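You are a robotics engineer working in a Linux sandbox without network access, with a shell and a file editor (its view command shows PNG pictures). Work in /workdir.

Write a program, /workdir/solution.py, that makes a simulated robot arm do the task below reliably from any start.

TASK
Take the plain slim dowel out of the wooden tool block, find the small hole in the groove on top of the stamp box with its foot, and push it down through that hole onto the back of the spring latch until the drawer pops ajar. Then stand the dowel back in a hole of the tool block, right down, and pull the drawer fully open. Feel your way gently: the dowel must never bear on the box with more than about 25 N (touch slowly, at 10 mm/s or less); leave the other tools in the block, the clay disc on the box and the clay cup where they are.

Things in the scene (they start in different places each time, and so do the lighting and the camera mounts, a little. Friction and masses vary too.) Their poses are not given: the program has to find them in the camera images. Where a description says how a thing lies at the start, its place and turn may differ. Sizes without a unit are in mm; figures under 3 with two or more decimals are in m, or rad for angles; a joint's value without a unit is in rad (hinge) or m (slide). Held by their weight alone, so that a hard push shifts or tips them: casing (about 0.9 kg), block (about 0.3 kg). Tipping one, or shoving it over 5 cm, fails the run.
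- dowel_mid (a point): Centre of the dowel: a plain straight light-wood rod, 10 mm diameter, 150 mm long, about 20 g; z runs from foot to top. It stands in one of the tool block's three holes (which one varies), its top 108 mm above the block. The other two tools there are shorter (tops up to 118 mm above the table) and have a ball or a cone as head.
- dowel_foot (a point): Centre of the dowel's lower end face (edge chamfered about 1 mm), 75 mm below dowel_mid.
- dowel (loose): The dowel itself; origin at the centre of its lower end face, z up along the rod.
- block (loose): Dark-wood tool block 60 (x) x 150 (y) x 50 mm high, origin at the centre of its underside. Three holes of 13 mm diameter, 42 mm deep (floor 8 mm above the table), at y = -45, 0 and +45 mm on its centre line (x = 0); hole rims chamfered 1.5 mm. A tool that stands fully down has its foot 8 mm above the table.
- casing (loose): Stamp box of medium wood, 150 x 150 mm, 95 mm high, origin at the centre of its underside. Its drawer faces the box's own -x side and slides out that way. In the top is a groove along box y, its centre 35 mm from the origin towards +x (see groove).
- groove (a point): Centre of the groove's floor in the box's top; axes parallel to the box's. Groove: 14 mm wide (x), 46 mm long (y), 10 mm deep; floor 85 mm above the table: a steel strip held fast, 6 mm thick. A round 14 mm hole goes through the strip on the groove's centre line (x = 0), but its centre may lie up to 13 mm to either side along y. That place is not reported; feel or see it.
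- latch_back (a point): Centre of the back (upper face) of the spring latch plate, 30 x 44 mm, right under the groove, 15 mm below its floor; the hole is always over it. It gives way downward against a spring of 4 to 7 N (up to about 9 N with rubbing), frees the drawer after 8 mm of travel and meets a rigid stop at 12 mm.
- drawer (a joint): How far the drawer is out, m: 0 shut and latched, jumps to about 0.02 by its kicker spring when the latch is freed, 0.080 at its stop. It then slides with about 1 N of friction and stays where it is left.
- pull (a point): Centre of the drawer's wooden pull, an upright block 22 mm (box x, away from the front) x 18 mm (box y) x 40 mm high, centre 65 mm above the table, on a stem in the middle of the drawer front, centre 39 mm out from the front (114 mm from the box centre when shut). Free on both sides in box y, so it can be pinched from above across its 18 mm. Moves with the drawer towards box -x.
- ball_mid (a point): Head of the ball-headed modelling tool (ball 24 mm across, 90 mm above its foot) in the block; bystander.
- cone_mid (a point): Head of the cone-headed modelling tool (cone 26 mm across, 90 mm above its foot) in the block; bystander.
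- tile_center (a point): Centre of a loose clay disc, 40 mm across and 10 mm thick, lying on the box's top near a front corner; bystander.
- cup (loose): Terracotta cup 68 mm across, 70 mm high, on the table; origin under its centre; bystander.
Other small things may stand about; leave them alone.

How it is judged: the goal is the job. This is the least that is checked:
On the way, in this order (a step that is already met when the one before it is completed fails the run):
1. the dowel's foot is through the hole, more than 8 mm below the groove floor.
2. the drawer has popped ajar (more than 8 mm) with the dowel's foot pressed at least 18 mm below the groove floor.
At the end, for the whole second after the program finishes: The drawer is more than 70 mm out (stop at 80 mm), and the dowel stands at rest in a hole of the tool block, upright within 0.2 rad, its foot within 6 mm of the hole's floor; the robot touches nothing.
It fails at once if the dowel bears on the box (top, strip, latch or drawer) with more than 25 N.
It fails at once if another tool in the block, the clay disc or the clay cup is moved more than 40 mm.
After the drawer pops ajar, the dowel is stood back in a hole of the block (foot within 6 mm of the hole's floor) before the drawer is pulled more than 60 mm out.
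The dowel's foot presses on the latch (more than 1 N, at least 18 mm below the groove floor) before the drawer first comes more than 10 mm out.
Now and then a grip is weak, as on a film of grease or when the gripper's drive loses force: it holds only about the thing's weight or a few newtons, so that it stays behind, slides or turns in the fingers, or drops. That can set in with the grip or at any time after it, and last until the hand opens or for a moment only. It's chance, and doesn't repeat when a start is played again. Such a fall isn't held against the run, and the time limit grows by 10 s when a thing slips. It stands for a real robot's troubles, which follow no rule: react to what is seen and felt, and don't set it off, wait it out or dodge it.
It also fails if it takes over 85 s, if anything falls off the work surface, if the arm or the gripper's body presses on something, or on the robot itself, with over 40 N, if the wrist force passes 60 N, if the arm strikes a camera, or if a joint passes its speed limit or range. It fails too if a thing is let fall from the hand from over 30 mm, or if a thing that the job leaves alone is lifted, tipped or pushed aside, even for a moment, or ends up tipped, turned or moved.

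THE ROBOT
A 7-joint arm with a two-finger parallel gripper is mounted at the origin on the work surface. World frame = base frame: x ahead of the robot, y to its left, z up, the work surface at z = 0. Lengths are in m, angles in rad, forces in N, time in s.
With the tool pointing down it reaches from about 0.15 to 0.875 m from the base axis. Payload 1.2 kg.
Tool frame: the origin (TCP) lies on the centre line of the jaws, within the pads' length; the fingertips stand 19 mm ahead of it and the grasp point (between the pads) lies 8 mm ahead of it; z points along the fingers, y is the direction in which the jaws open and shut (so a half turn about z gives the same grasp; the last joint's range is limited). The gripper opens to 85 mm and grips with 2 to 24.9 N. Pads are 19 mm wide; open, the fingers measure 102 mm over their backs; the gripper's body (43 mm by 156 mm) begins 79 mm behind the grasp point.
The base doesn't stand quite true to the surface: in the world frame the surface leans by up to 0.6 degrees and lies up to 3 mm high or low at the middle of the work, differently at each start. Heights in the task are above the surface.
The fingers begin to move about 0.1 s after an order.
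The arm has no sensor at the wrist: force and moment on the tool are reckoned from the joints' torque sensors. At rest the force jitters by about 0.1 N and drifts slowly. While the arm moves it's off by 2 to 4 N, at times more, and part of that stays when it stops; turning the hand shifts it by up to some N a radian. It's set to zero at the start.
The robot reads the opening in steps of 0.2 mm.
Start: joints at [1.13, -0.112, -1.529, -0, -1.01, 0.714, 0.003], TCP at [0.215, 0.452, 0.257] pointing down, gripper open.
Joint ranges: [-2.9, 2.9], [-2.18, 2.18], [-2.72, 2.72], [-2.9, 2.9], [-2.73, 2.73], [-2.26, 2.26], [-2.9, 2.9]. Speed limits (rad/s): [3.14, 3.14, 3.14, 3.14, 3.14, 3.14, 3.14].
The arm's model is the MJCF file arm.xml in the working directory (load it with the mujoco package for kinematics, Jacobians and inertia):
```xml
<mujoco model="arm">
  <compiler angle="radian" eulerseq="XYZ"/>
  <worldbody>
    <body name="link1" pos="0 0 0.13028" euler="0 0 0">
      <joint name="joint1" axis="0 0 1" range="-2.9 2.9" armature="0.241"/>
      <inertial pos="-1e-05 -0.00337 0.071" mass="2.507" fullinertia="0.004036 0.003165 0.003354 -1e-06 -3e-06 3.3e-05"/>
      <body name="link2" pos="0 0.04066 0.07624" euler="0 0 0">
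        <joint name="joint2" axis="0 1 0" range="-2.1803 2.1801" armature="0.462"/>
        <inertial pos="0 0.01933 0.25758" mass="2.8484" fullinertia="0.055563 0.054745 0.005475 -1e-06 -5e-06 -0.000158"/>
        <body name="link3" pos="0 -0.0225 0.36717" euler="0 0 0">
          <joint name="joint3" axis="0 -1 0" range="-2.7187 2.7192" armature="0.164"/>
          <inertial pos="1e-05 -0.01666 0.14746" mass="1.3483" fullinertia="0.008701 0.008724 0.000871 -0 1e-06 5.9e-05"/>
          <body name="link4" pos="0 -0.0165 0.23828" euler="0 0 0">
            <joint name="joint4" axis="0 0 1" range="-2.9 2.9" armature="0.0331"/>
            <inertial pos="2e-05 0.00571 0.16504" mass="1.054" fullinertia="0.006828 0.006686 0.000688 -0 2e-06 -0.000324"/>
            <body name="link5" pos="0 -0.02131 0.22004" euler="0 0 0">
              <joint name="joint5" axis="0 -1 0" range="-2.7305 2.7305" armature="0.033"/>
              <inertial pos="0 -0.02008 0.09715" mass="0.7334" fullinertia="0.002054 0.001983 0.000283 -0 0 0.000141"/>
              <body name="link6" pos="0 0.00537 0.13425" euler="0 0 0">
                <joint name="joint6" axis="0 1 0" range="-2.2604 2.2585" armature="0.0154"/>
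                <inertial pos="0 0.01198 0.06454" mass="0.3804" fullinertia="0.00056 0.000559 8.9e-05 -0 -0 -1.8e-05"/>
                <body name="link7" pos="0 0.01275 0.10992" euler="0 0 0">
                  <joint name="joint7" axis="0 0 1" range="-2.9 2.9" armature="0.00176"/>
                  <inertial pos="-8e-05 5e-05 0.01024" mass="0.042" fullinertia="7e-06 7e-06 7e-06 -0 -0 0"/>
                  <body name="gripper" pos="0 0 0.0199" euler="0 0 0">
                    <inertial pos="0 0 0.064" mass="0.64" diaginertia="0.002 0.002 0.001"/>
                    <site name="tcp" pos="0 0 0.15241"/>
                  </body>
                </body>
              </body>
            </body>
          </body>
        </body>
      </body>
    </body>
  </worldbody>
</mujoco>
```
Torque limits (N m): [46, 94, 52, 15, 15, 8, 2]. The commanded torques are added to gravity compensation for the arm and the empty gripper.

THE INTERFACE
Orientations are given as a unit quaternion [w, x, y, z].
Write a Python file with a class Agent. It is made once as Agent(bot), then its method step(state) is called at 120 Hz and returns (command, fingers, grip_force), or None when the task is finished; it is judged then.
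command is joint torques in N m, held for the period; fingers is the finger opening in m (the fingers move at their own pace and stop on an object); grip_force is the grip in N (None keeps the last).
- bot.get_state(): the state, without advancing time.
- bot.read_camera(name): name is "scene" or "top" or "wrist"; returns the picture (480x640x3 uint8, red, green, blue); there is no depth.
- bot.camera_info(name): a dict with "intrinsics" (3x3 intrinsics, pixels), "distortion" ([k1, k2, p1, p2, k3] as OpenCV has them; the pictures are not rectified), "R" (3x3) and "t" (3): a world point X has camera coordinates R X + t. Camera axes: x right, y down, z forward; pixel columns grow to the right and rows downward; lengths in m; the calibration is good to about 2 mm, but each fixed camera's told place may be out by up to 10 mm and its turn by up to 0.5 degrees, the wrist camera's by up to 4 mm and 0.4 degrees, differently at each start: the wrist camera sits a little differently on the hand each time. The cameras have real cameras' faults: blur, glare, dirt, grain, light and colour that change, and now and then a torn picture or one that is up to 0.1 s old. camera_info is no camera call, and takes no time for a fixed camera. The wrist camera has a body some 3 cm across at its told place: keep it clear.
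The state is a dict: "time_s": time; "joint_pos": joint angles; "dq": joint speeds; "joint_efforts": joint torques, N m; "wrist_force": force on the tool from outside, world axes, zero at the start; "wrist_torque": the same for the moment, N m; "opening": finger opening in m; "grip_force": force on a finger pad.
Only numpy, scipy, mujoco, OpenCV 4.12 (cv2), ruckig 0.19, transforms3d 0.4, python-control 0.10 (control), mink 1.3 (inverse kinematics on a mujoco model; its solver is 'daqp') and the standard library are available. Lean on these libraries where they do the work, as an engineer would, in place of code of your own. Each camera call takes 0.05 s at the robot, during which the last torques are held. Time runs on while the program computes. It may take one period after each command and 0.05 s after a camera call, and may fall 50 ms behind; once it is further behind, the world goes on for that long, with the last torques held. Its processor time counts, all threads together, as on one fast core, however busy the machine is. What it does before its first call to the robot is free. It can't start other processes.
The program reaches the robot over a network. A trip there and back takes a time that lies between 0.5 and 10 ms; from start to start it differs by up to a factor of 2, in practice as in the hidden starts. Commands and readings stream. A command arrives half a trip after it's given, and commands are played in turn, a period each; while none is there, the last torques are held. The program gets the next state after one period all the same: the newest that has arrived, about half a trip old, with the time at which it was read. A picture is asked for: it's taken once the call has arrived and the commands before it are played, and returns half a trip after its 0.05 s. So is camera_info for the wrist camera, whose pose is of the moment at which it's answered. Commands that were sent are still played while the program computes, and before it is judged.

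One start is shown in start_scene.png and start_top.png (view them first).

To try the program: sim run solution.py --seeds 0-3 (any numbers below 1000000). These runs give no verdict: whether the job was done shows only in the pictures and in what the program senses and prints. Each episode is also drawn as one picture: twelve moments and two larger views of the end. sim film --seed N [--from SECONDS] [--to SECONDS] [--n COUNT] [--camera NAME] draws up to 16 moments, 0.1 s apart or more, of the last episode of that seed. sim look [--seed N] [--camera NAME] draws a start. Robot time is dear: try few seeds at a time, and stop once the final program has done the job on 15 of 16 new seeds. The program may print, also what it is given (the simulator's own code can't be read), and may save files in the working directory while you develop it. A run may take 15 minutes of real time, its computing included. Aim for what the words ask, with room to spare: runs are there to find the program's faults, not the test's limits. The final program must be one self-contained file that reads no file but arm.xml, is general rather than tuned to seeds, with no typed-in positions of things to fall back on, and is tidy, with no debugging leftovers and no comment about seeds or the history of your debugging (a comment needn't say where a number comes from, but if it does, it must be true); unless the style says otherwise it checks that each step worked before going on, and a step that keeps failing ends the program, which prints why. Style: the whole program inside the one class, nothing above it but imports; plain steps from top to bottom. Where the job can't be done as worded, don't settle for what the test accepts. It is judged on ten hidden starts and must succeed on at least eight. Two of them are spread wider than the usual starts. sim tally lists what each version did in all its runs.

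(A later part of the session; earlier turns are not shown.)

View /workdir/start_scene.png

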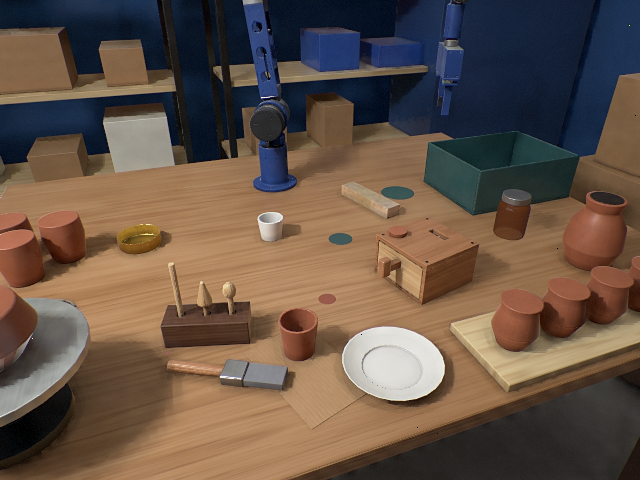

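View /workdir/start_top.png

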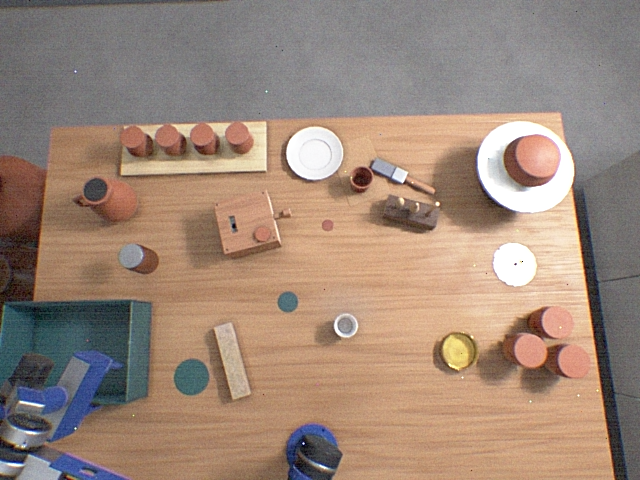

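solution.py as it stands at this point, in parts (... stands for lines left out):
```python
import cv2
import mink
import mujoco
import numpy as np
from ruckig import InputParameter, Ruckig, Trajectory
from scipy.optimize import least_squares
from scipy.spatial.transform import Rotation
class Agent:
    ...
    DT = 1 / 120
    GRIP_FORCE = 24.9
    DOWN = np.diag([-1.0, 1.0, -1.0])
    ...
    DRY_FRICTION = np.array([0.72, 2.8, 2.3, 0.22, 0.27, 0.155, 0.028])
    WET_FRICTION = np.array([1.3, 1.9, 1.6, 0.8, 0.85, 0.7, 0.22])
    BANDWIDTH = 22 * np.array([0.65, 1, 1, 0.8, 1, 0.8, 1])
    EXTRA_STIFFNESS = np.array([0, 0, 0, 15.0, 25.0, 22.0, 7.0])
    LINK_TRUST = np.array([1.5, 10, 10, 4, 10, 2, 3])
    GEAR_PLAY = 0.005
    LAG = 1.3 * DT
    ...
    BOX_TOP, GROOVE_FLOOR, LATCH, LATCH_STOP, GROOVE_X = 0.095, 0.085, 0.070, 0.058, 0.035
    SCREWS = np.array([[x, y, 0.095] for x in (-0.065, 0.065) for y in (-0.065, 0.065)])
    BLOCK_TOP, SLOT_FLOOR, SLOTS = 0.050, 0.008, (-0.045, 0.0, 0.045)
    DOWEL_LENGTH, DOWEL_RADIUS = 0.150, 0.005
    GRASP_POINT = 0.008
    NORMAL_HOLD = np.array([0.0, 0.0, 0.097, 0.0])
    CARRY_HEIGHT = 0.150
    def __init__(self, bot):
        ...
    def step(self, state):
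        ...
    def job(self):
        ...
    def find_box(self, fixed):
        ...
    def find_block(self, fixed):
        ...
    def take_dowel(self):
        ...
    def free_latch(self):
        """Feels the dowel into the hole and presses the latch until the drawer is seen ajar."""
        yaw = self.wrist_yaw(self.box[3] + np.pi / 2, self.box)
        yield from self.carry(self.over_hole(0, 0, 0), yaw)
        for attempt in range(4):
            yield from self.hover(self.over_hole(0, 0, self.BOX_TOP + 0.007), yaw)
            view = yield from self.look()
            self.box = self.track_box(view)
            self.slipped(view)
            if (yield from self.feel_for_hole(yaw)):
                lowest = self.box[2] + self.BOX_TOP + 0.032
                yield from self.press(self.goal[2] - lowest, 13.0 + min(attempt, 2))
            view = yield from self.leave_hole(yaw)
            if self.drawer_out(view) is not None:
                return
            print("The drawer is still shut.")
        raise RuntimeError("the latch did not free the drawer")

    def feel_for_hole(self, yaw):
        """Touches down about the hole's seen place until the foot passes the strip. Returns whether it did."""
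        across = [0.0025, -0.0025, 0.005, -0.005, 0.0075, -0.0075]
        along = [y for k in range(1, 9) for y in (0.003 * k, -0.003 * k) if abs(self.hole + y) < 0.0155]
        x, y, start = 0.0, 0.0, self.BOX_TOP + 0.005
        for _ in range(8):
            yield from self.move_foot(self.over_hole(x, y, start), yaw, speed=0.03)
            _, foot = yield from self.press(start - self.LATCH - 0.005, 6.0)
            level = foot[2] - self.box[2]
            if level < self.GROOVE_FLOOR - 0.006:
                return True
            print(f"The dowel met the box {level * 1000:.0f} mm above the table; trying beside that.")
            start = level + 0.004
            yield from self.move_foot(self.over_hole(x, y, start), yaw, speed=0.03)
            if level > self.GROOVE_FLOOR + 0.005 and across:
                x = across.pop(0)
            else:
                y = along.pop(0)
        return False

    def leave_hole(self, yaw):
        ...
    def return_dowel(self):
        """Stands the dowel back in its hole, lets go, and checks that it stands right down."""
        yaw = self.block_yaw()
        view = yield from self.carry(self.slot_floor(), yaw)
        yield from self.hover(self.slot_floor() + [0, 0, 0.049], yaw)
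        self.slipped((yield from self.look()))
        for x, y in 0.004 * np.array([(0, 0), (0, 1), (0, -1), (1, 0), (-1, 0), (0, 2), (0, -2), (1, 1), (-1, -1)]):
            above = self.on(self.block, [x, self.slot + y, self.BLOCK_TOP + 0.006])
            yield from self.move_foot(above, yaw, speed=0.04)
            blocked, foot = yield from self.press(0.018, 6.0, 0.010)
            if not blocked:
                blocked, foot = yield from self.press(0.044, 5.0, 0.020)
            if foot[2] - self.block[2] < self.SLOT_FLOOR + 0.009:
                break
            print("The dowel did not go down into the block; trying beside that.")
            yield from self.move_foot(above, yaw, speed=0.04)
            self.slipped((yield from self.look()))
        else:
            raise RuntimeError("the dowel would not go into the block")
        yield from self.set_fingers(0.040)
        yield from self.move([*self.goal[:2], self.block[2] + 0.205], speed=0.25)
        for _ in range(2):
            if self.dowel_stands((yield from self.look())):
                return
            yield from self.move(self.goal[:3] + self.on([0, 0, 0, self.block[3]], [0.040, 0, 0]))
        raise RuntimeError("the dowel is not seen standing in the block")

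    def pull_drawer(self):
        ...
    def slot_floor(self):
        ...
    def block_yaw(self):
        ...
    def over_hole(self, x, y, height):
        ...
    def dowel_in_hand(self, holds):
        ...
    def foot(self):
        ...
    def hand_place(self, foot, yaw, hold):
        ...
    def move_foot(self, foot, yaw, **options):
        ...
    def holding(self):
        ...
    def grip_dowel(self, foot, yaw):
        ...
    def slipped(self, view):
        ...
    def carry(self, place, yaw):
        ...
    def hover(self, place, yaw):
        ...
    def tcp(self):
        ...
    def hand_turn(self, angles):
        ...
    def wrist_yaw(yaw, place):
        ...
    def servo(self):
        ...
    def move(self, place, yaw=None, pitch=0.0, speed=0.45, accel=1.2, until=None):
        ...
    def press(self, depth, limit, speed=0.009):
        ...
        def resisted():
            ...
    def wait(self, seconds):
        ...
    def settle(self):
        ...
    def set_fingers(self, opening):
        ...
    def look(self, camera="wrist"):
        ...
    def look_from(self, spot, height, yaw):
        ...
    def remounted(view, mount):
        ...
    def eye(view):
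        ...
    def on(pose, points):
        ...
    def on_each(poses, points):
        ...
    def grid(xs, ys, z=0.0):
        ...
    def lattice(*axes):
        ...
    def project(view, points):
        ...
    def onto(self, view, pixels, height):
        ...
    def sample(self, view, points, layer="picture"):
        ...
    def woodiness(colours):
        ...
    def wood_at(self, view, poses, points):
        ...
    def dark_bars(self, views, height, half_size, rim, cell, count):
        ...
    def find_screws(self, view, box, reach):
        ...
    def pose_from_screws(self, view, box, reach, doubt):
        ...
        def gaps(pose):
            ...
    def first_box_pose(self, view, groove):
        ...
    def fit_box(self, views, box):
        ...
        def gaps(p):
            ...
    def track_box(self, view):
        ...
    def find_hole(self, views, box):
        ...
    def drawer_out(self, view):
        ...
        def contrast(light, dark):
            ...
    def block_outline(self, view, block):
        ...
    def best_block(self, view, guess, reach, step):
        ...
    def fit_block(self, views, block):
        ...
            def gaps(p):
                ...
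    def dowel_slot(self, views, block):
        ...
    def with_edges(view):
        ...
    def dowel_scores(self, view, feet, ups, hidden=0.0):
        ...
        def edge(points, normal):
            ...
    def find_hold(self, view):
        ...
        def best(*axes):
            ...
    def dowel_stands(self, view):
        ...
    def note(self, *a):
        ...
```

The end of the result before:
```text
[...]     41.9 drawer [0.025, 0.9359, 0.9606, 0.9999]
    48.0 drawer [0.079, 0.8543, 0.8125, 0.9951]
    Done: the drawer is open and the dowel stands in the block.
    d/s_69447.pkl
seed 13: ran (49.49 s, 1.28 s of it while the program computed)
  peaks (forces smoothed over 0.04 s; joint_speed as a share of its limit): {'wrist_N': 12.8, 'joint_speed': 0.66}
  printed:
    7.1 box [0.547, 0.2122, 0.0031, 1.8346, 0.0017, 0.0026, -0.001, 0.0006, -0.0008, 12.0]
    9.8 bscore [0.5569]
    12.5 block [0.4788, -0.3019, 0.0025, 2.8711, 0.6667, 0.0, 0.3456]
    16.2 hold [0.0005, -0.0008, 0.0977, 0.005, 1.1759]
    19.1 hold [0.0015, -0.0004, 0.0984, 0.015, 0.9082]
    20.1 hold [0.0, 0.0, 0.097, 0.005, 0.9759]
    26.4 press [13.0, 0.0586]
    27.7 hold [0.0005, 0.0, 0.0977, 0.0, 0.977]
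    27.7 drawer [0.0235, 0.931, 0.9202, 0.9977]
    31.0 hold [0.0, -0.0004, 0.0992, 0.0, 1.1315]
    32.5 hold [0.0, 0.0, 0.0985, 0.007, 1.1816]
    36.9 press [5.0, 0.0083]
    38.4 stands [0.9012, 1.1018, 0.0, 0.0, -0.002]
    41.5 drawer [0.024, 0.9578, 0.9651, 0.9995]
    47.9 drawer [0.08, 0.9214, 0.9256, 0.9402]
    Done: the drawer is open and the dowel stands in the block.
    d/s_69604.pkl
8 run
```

```bash
cd /workdir; python - <<'E'
s=open('solution.py').read()
def rep(a,b):
    global s
    assert s.count(a)==1,a
    s=s.replace(a,b)
rep('''                lowest = self.box[2] + self.BOX_TOP + 0.032
                yield from self.press(self.goal[2] - lowest, 13.0 + min(attempt, 2))
''','''                lowest = self.box[2] + self.BOX_TOP + 0.028
                _, foot = yield from self.press(self.goal[2] - lowest, 13.0 + min(attempt, 2))
                # Seeming to pass the latch's stop means that the dowel slid up in the fingers.
                slide = self.box[2] + self.LATCH_STOP - foot[2]
                if slide > 0.006:
                    print(f"The dowel slid up {slide * 1000:.0f} mm in the fingers.")
                    self.hold = self.hold - [0, 0, slide, 0]
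''')
rep('''        x, y, start = 0.0, 0.0, self.BOX_TOP + 0.005
''','''        x, y, start = 0.0, 0.0, min(self.BOX_TOP + 0.005, self.foot()[2] - self.box[2])
''')
rep('''        view = yield from self.carry(self.slot_floor(), yaw)
        yield from self.hover(self.slot_floor() + [0, 0, 0.049], yaw)
        self.slipped((yield from self.look()))
        for x, y''','''        yield from self.carry(self.slot_floor(), yaw)
        yield from self.hover(self.slot_floor() + [0, 0, 0.049], yaw)
        self.slipped((yield from self.look()))
        start = min(self.BLOCK_TOP + 0.006, self.foot()[2] - self.block[2])
        for x, y''')
rep('''            above = self.on(self.block, [x, self.slot + y, self.BLOCK_TOP + 0.006])
            yield from self.move_foot(above, yaw, speed=0.04)
            blocked, foot = yield from self.press(0.018, 6.0, 0.010)
            if not blocked:
                blocked, foot = yield from self.press(0.044, 5.0, 0.020)
''','''            yield from self.move_foot(self.on(self.block, [x, self.slot + y, start]), yaw, speed=0.04)
            blocked, foot = yield from self.press(0.016, 6.0, 0.010)
            if not blocked:
                _, foot = yield from self.press(self.goal[2] - self.block[2] - self.BLOCK_TOP - 0.030, 5.0, 0.020)
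''')
rep('''            yield from self.move_foot(above, yaw, speed=0.04)
''','''            start = self.BLOCK_TOP + 0.006
            yield from self.move_foot(self.on(self.block, [x, self.slot + y, start]), yaw, speed=0.04)
''')
open('solution.py','w').write(s)
E
cat > fault.txt <<'E'

Dev=Agent
class Agent(Dev):
    MODE='@@'
    weak=None; fired=False; t0=None; phase=''
    def arm(s,kind,dur=99,delay=0):
        if not s.fired: s.fired=True; s.weak=kind; s.t0=s.state['time_s']+delay; s.dur=dur; print('INJECT',kind,s.t0)
    def grip_dowel(s,*a):
        yield from super().grip_dowel(*a)
        if s.MODE=='A': s.arm('loose')
        if s.MODE=='B': s.arm('2N')
    def carry(s,*a):
        s.nc=getattr(s,'nc',0)+1
        if s.MODE=='C': s.arm('loose',.075,1.0)
        if s.MODE=='G': s.arm('loose',99,.9)
        if s.MODE=='G2' and s.nc==2: s.arm('loose',99,.8)
        if s.MODE=='G3': s.arm('loose',99,.1)
        if s.MODE=='G4': s.arm('loose',99,2.0)
        return (yield from super().carry(*a))
    def hover(s,*a):
        yield from super().hover(*a)
        if s.MODE=='H' or s.MODE=='H2' and s.nc==2: s.arm('loose'); yield from s.wait(.3)
    def leave_hole(s,*a):
        if s.MODE=='D': s.arm('loose')
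        return (yield from super().leave_hole(*a))
    def find_hole(s,*a):
        y=super().find_hole(*a)
        return y-np.sign(y)*.007 if s.MODE=='E' else y
    def over_hole(s,x,y,h): return super().over_hole(x+(.0055 if s.MODE=='E' else 0),y,h)
    def return_dowel(s):
        if s.MODE=='E': s.block=s.block+[.006,0,0,0]
        yield from super().return_dowel()
    def pull_drawer(s):
        if s.MODE=='E': s.arm('pull')
        yield from super().pull_drawer()
    def step(s,st):
        r=super().step(st)
        if r is None or not s.weak or st['time_s']<s.t0: return r
        tau,f,g=r
        if s.weak=='pull':
            if f==0: s.seen=1; return tau,.0195,g
            if getattr(s,'seen',0): s.weak=None
            return r
        if f>.015 or st['time_s']>s.t0+s.dur: s.weak=None; return r
        if s.weak=='2N': return tau,f,2.0
        s.deep=getattr(s,'deep',0)
        if 'G' in s.MODE and st['time_s']>s.t0+.45: return r
        return tau,.0106,g
E
cat > fr.sh <<'E'
#!/bin/bash
# mode:seed ...
for ms in "$@"; do m=${ms%:*}; s=${ms#*:}; cat solution.py dev.txt > f_${m}_$s.py; sed "s/@@/$m/" fault.txt >> f_${m}_$s.py; (sim run f_${m}_$s.py --seeds $s > f_${m}_$s.out 2>&1 &) ; done
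sleep 5; while pgrep -f "sim run f_" >/dev/null; do sleep 2; done
for ms in "$@"; do m=${ms%:*}; s=${ms#*:}; echo "== $ms"; grep -v -e ' box \[' -e bscore -e ' block \[' -e printed: -e '^1 run' f_${m}_$s.out; rm f_${m}_$s.*; done
E
chmod +x fr.sh; ./fr.sh A:20 B:21 C:22 D:23; ./fr.sh E:24 G:25 H:26 H2:27
```

```text
== A:20
== B:21
== C:22
== D:23
== E:24
== G:25
== H:26
== H2:27
```

```bash
cd /workdir; which pgrep; sleep 100; sim tally; ls -t pics d | head -50
```

```text
/sbin/pgrep
version 1, p0.py: 1 runs, on seeds 0; peak wrist force 1 N, highest fall 0 mm, largest shift of a thing to be left alone 0 mm
version 2, p1.py: 1 runs, on seeds 0; peak wrist force 20 N, highest fall 0 mm, largest shift of a thing to be left alone 0 mm
version 3, p2.py: 20 runs, on seeds 0-19; peak wrist force 1 N, highest fall 0 mm, largest shift of a thing to be left alone 0 mm
version 4, p3.py: 2 runs, on seeds 0-1; peak wrist force 24 N, highest fall 0 mm, largest shift of a thing to be left alone 1 mm
version 5, p3.py: 2 runs, on seeds 0-1; peak wrist force 12 N, highest fall 0 mm, largest shift of a thing to be left alone 0 mm
version 6, dev.py: 4 runs, on seeds 2-5; peak wrist force 15 N, highest fall 0 mm, largest shift of a thing to be left alone 0 mm
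version 7, dev.py: 8 runs, on seeds 6-13; peak wrist force 14 N, highest fall 0 mm, largest shift of a thing to be left alone 1 mm
version 8, f_G_25.py: 1 runs, on seeds 25; peak wrist force 2 N, highest fall 76 mm, largest shift of a thing to be left alone 0 mm
The program as it stands hasn't run.
pics:
film_44_25.png
film_38_13.png
film_38_12.png
film_38_11.png
film_38_10.png
film_38_9.png
film_38_8.png
film_38_7.png
film_38_6.png
film_30_5.png
film_30_4.png
film_30_3.png
film_30_2.png
film_26_1.png
film_26_0.png
film_24_1.png
film_24_0.png
film_2_0.png
look_17.png
look_16.png
look_15.png
look_14.png
look_13.png
look_12.png
look_11.png
look_10.png
look_9.png
look_8.png
look_7.png
look_6.png
look_5.png
look_4.png
look_3.png
look_2.png
look_1.png

d:
s_58825.pkl
s_68779.pkl
s_69447.pkl
s_69363.pkl
s_69604.pkl
s_54677.pkl
s_54651.pkl
s_54647.pkl
s_54617.pkl
s_69464.pkl
s_69446.pkl
s_69440.pkl
```

```bash
cd /workdir; cat > fr.sh <<'E'
#!/bin/bash
for ms in "$@"; do m=${ms%:*}; s=${ms#*:}; cat solution.py dev.txt > f_$m.py; sed "s/@@/$m/" fault.txt >> f_$m.py; echo "== $ms"; sim run f_$m.py --seeds $s 2>&1 | grep -v -e ' box \[' -e bscore -e ' block \[' -e printed: -e '^1 run'; rm f_$m.py; done
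E
time ./fr.sh A:20 B:21 C:22 D:23 E:24 H:26 H2:27
```

View /workdir/pics/film_44_25.png

```text
== A:20
seed 20: ran (40.78 s, 1.01 s of it while the program computed)
  peaks (forces smoothed over 0.04 s; joint_speed as a share of its limit): {'wrist_N': 1.98, 'joint_speed': 0.65}
    INJECT loose 15.5167
    16.9 hold [-0.0025, 0.0, 0.0992, 0.0, 1.0623]
    20.0 hold [0.0015, 0.0, 0.0864, 0.095, 0.2757]
    The dowel's foot has moved by [ 10.   0. -11.] mm in the hand.
    21.7 hold [0.004, -0.0008, 0.0824, 0.145, 0.5852]
    The dowel's foot has moved by [ 6. -1. -4.] mm in the hand.
    The dowel slid up 26 mm in the fingers.
    31.6 hold [0.004, 0.0, 0.0856, 0.155, 0.5221]
    The dowel's foot has moved by [ 5.  0. 29.] mm in the hand.
    The dowel stayed behind in the box.
    The dowel stayed behind in the box.
    The dowel stayed behind in the box.
    Giving up: the dowel could not be drawn out of the box
    d/s_77873.pkl
seed 20 drawn, picture: /workdir/pics/film_47_20.png
== B:21
seed 21: ran (52.88 s, 1.19 s of it while the program computed)
  peaks (forces smoothed over 0.04 s; joint_speed as a share of its limit): {'wrist_N': 11.76, 'joint_speed': 0.66}
    INJECT 2N 15.7417
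    17.1 hold [-0.0015, -0.0008, 0.0976, 0.005, 1.2643]
    20.0 hold [-0.0015, -0.0004, 0.0976, 0.0, 0.9781]
    21.1 hold [-0.0015, -0.0004, 0.0976, 0.005, 1.088]
    30.6 press [13.0, 0.0288]
    The dowel slid up 29 mm in the fingers.
    31.9 hold [-0.0025, -0.0004, 0.0717, 0.014, 0.8924]
    31.9 drawer [0.0245, 0.9096, 0.8879, 0.9989]
    34.9 hold [-0.002, -0.0012, 0.0755, 0.026, 0.9708]
    36.5 hold [-0.002, -0.0008, 0.0752, 0.03, 1.0787]
    40.6 press [5.0, 0.0088]
    42.2 stands [0.8618, 0.6581, -0.011, -0.022, 0.001]
    44.8 drawer [0.0245, 0.9733, 0.9729, 1.0]
    51.2 drawer [0.0785, 0.945, 0.931, 0.9871]
    Done: the drawer is open and the dowel stands in the block.
    d/s_61342.pkl
seed 21 drawn, picture: /workdir/pics/film_48_21.png
== C:22
seed 22: ran (53.18 s, 0.98 s of it while the program computed)
  peaks (forces smoothed over 0.04 s; joint_speed as a share of its limit): {'wrist_N': 12.33, 'joint_speed': 0.83}
    19.8 hold [0.0, 0.0004, 0.0939, 0.005, 1.1126]
    INJECT loose 20.7833
    22.9 hold [-0.0015, 0.0, 0.1112, 0.0, 0.9592]
    The dowel's foot has moved by [-2.  0. 14.] mm in the hand.
    23.9 hold [-0.0015, 0.0, 0.1112, -0.005, 1.1097]
    30.1 press [13.0, 0.0594]
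    31.4 hold [-0.0015, 0.0, 0.1112, -0.01, 1.1207]
    31.4 drawer [0.023, 0.965, 0.9597, 0.996]
    34.7 hold [-0.0005, 0.0004, 0.1111, -0.007, 1.2437]
    36.4 hold [-0.002, 0.0008, 0.1103, 0.01, 1.1539]
    40.3 press [5.0, 0.0127]
    41.8 stands [0.7401, 0.863, 0.011, 0.011, 0.001]
    45.2 drawer [0.0235, 0.9908, 0.9907, 1.0]
    51.6 drawer [0.0785, 0.9683, 0.9675, 0.9726]
    Done: the drawer is open and the dowel stands in the block.
    d/s_67378.pkl
seed 22 drawn, picture: /workdir/pics/film_49_22.png
== D:23
seed 23: ran (52.42 s, 1.21 s of it while the program computed)
  peaks (forces smoothed over 0.04 s; joint_speed as a share of its limit): {'wrist_N': 13.5, 'joint_speed': 0.66}
    16.6 hold [0.001, 0.0, 0.097, 0.012, 1.2134]
    19.7 hold [-0.0005, 0.0, 0.0952, 0.0, 0.9641]
    20.8 hold [0.0, 0.0, 0.0962, 0.005, 1.0957]
    27.4 press [13.0, 0.0561]
    INJECT loose 27.3917
    28.8 hold [0.0025, 0.0, 0.1312, 0.0, 0.7929]
    The dowel's foot has moved by [ 2.  0. 34.] mm in the hand.
    The dowel stayed behind in the box.
    31.4 hold [0.0015, 0.0, 0.0977, 0.0, 1.0295]
    31.4 drawer [0.0235, 0.8077, 0.7509, 0.9979]
    34.4 hold [0.002, 0.0, 0.0985, 0.005, 1.1267]
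    35.8 hold [0.001, 0.0004, 0.0969, 0.017, 1.2311]
    39.8 press [5.0, 0.0102]
    41.2 stands [0.939, 0.9383, 0.0, 0.022, -0.002]
    44.5 drawer [0.025, 0.9698, 0.9751, 1.0]
    50.8 drawer [0.0785, 0.9265, 0.9221, 0.9962]
    Done: the drawer is open and the dowel stands in the block.
    d/s_73275.pkl
seed 23 drawn, picture: /workdir/pics/film_50_23.png
== E:24
seed 24: ran (74.89 s, 1.7 s of it while the program computed)
  peaks (forces smoothed over 0.04 s; joint_speed as a share of its limit): {'wrist_N': 14.37, 'joint_speed': 0.67}
    15.9 hold [-0.001, -0.0004, 0.0968, 0.01, 1.2276]
    18.4 hold [-0.0005, -0.0012, 0.0976, 0.005, 1.0543]
    19.5 hold [-0.001, -0.0008, 0.0972, 0.009, 0.9811]
    21.1 press [6.0, 0.0949]
    The dowel met the box 95 mm above the table; trying beside that.
    22.6 press [6.0, 0.0952]
    The dowel met the box 95 mm above the table; trying beside that.
    24.5 press [6.0, 0.0939]
    The dowel met the box 94 mm above the table; trying beside that.
    26.1 press [6.0, 0.0952]
    The dowel met the box 95 mm above the table; trying beside that.
    29.1 press [6.0, 0.085]
    The dowel met the box 85 mm above the table; trying beside that.
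    30.7 press [6.0, 0.0849]
    The dowel met the box 85 mm above the table; trying beside that.
    32.3 press [6.0, 0.0852]
    The dowel met the box 85 mm above the table; trying beside that.
    38.0 press [13.0, 0.0577]
    39.3 hold [-0.001, -0.0008, 0.0972, 0.007, 1.0793]
    39.3 drawer [0.023, 0.8035, 0.7254, 0.9932]
    41.8 hold [-0.0005, -0.0004, 0.0984, 0.0, 1.2289]
    43.3 hold [-0.0015, 0.0, 0.0968, 0.01, 1.2332]
    44.7 press [6.0, 0.0502]
    The dowel did not go down into the block; trying beside that.
    45.3 hold [-0.001, 0.0, 0.097, 0.012, 1.2112]
    46.9 press [6.0, 0.0502]
    The dowel did not go down into the block; trying beside that.
    47.5 hold [-0.001, 0.0, 0.097, 0.012, 1.1961]
    49.2 press [6.0, 0.0502]
    The dowel did not go down into the block; trying beside that.
    50.0 hold [-0.001, 0.0, 0.097, 0.012, 1.1921]
    51.6 press [6.0, 0.0502]
    The dowel did not go down into the block; trying beside that.
    52.3 hold [-0.0015, 0.0, 0.097, 0.007, 1.2408]
    56.7 press [5.0, 0.0082]
    58.1 stands [0.599, 0.9159, -0.044, -0.022, 0.004]
    INJECT pull 58.0917
    60.8 drawer [0.024, 0.9653, 0.972, 0.9997]
    67.0 drawer [0.025, 0.9684, 0.9803, 0.9969]
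    73.1 drawer [0.0795, 0.9258, 0.9342, 0.9478]
    Done: the drawer is open and the dowel stands in the block.
    d/s_79167.pkl
seed 24 drawn, picture: /workdir/pics/film_51_24.png
== H:26
seed 26: ran (47.58 s, 1.23 s of it while the program computed)
  peaks (forces smoothed over 0.04 s; joint_speed as a share of its limit): {'wrist_N': 14.84, 'joint_speed': 0.66}
    16.5 hold [-0.0005, -0.0004, 0.0986, 0.024, 1.1858]
    19.7 hold [0.0, -0.0004, 0.096, -0.005, 0.7127]
    INJECT loose 20.45
    21.1 hold [-0.001, -0.0004, 0.1031, 0.012, 0.5534]
    30.8 press [13.0, 0.0291]
    The dowel slid up 29 mm in the fingers.
    32.2 hold [-0.002, 0.0, 0.0711, 0.017, 0.5337]
    32.2 drawer [0.0245, 0.9106, 0.9124, 0.9855]
    35.2 hold [0.005, 0.0, 0.0704, 0.17, 0.4109]
    The dowel's foot has moved by [17.  0.  1.] mm in the hand.
    37.6 hold [0.004, -0.0004, 0.0792, 0.15, 0.4393]
    The dowel's foot has moved by [-1. -0.  9.] mm in the hand.
    43.9 stands [0.2517, 0.9862, 0.033, 0.066, 0.016]
    45.1 stands [0.1964, 0.2612, 0.055, -0.088, -0.008]
    Giving up: the dowel is not seen standing in the block
    d/s_84647.pkl
seed 26 drawn, picture: /workdir/pics/film_52_26.png
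== H2:27
seed 27: ran (48.96 s, 1.32 s of it while the program computed)
  peaks (forces smoothed over 0.04 s; joint_speed as a share of its limit): {'wrist_N': 9.65, 'joint_speed': 0.66}
    16.0 hold [-0.0005, -0.0004, 0.0984, 0.02, 1.1459]
    18.7 hold [-0.001, -0.0004, 0.0968, 0.005, 1.1435]
    19.8 hold [-0.0005, -0.0008, 0.0976, 0.0, 1.0642]
    25.8 press [13.0, 0.0588]
    27.1 hold [-0.0005, -0.0008, 0.0976, 0.0, 1.1098]
    27.1 drawer [0.0235, 0.9012, 0.868, 0.9978]
    30.0 hold [-0.0005, -0.0008, 0.0976, 0.01, 1.1183]
    INJECT loose 31.1083
    31.7 hold [0.0, -0.0012, 0.092, 0.045, 0.9338]
    37.2 press [5.0, -0.0189]
    38.9 stands [0.8348, 1.1449, 0.0, -0.011, 0.001]
    41.3 drawer [0.024, 0.9722, 0.9747, 1.0]
    47.3 drawer [0.08, 0.9278, 0.9319, 0.9951]
    Done: the drawer is open and the dowel stands in the block.
    d/s_56739.pkl
seed 27 drawn, picture: /workdir/pics/film_53_27.png

real	13m2.603s
user	0m0.272s
sys	0m0.094s
```

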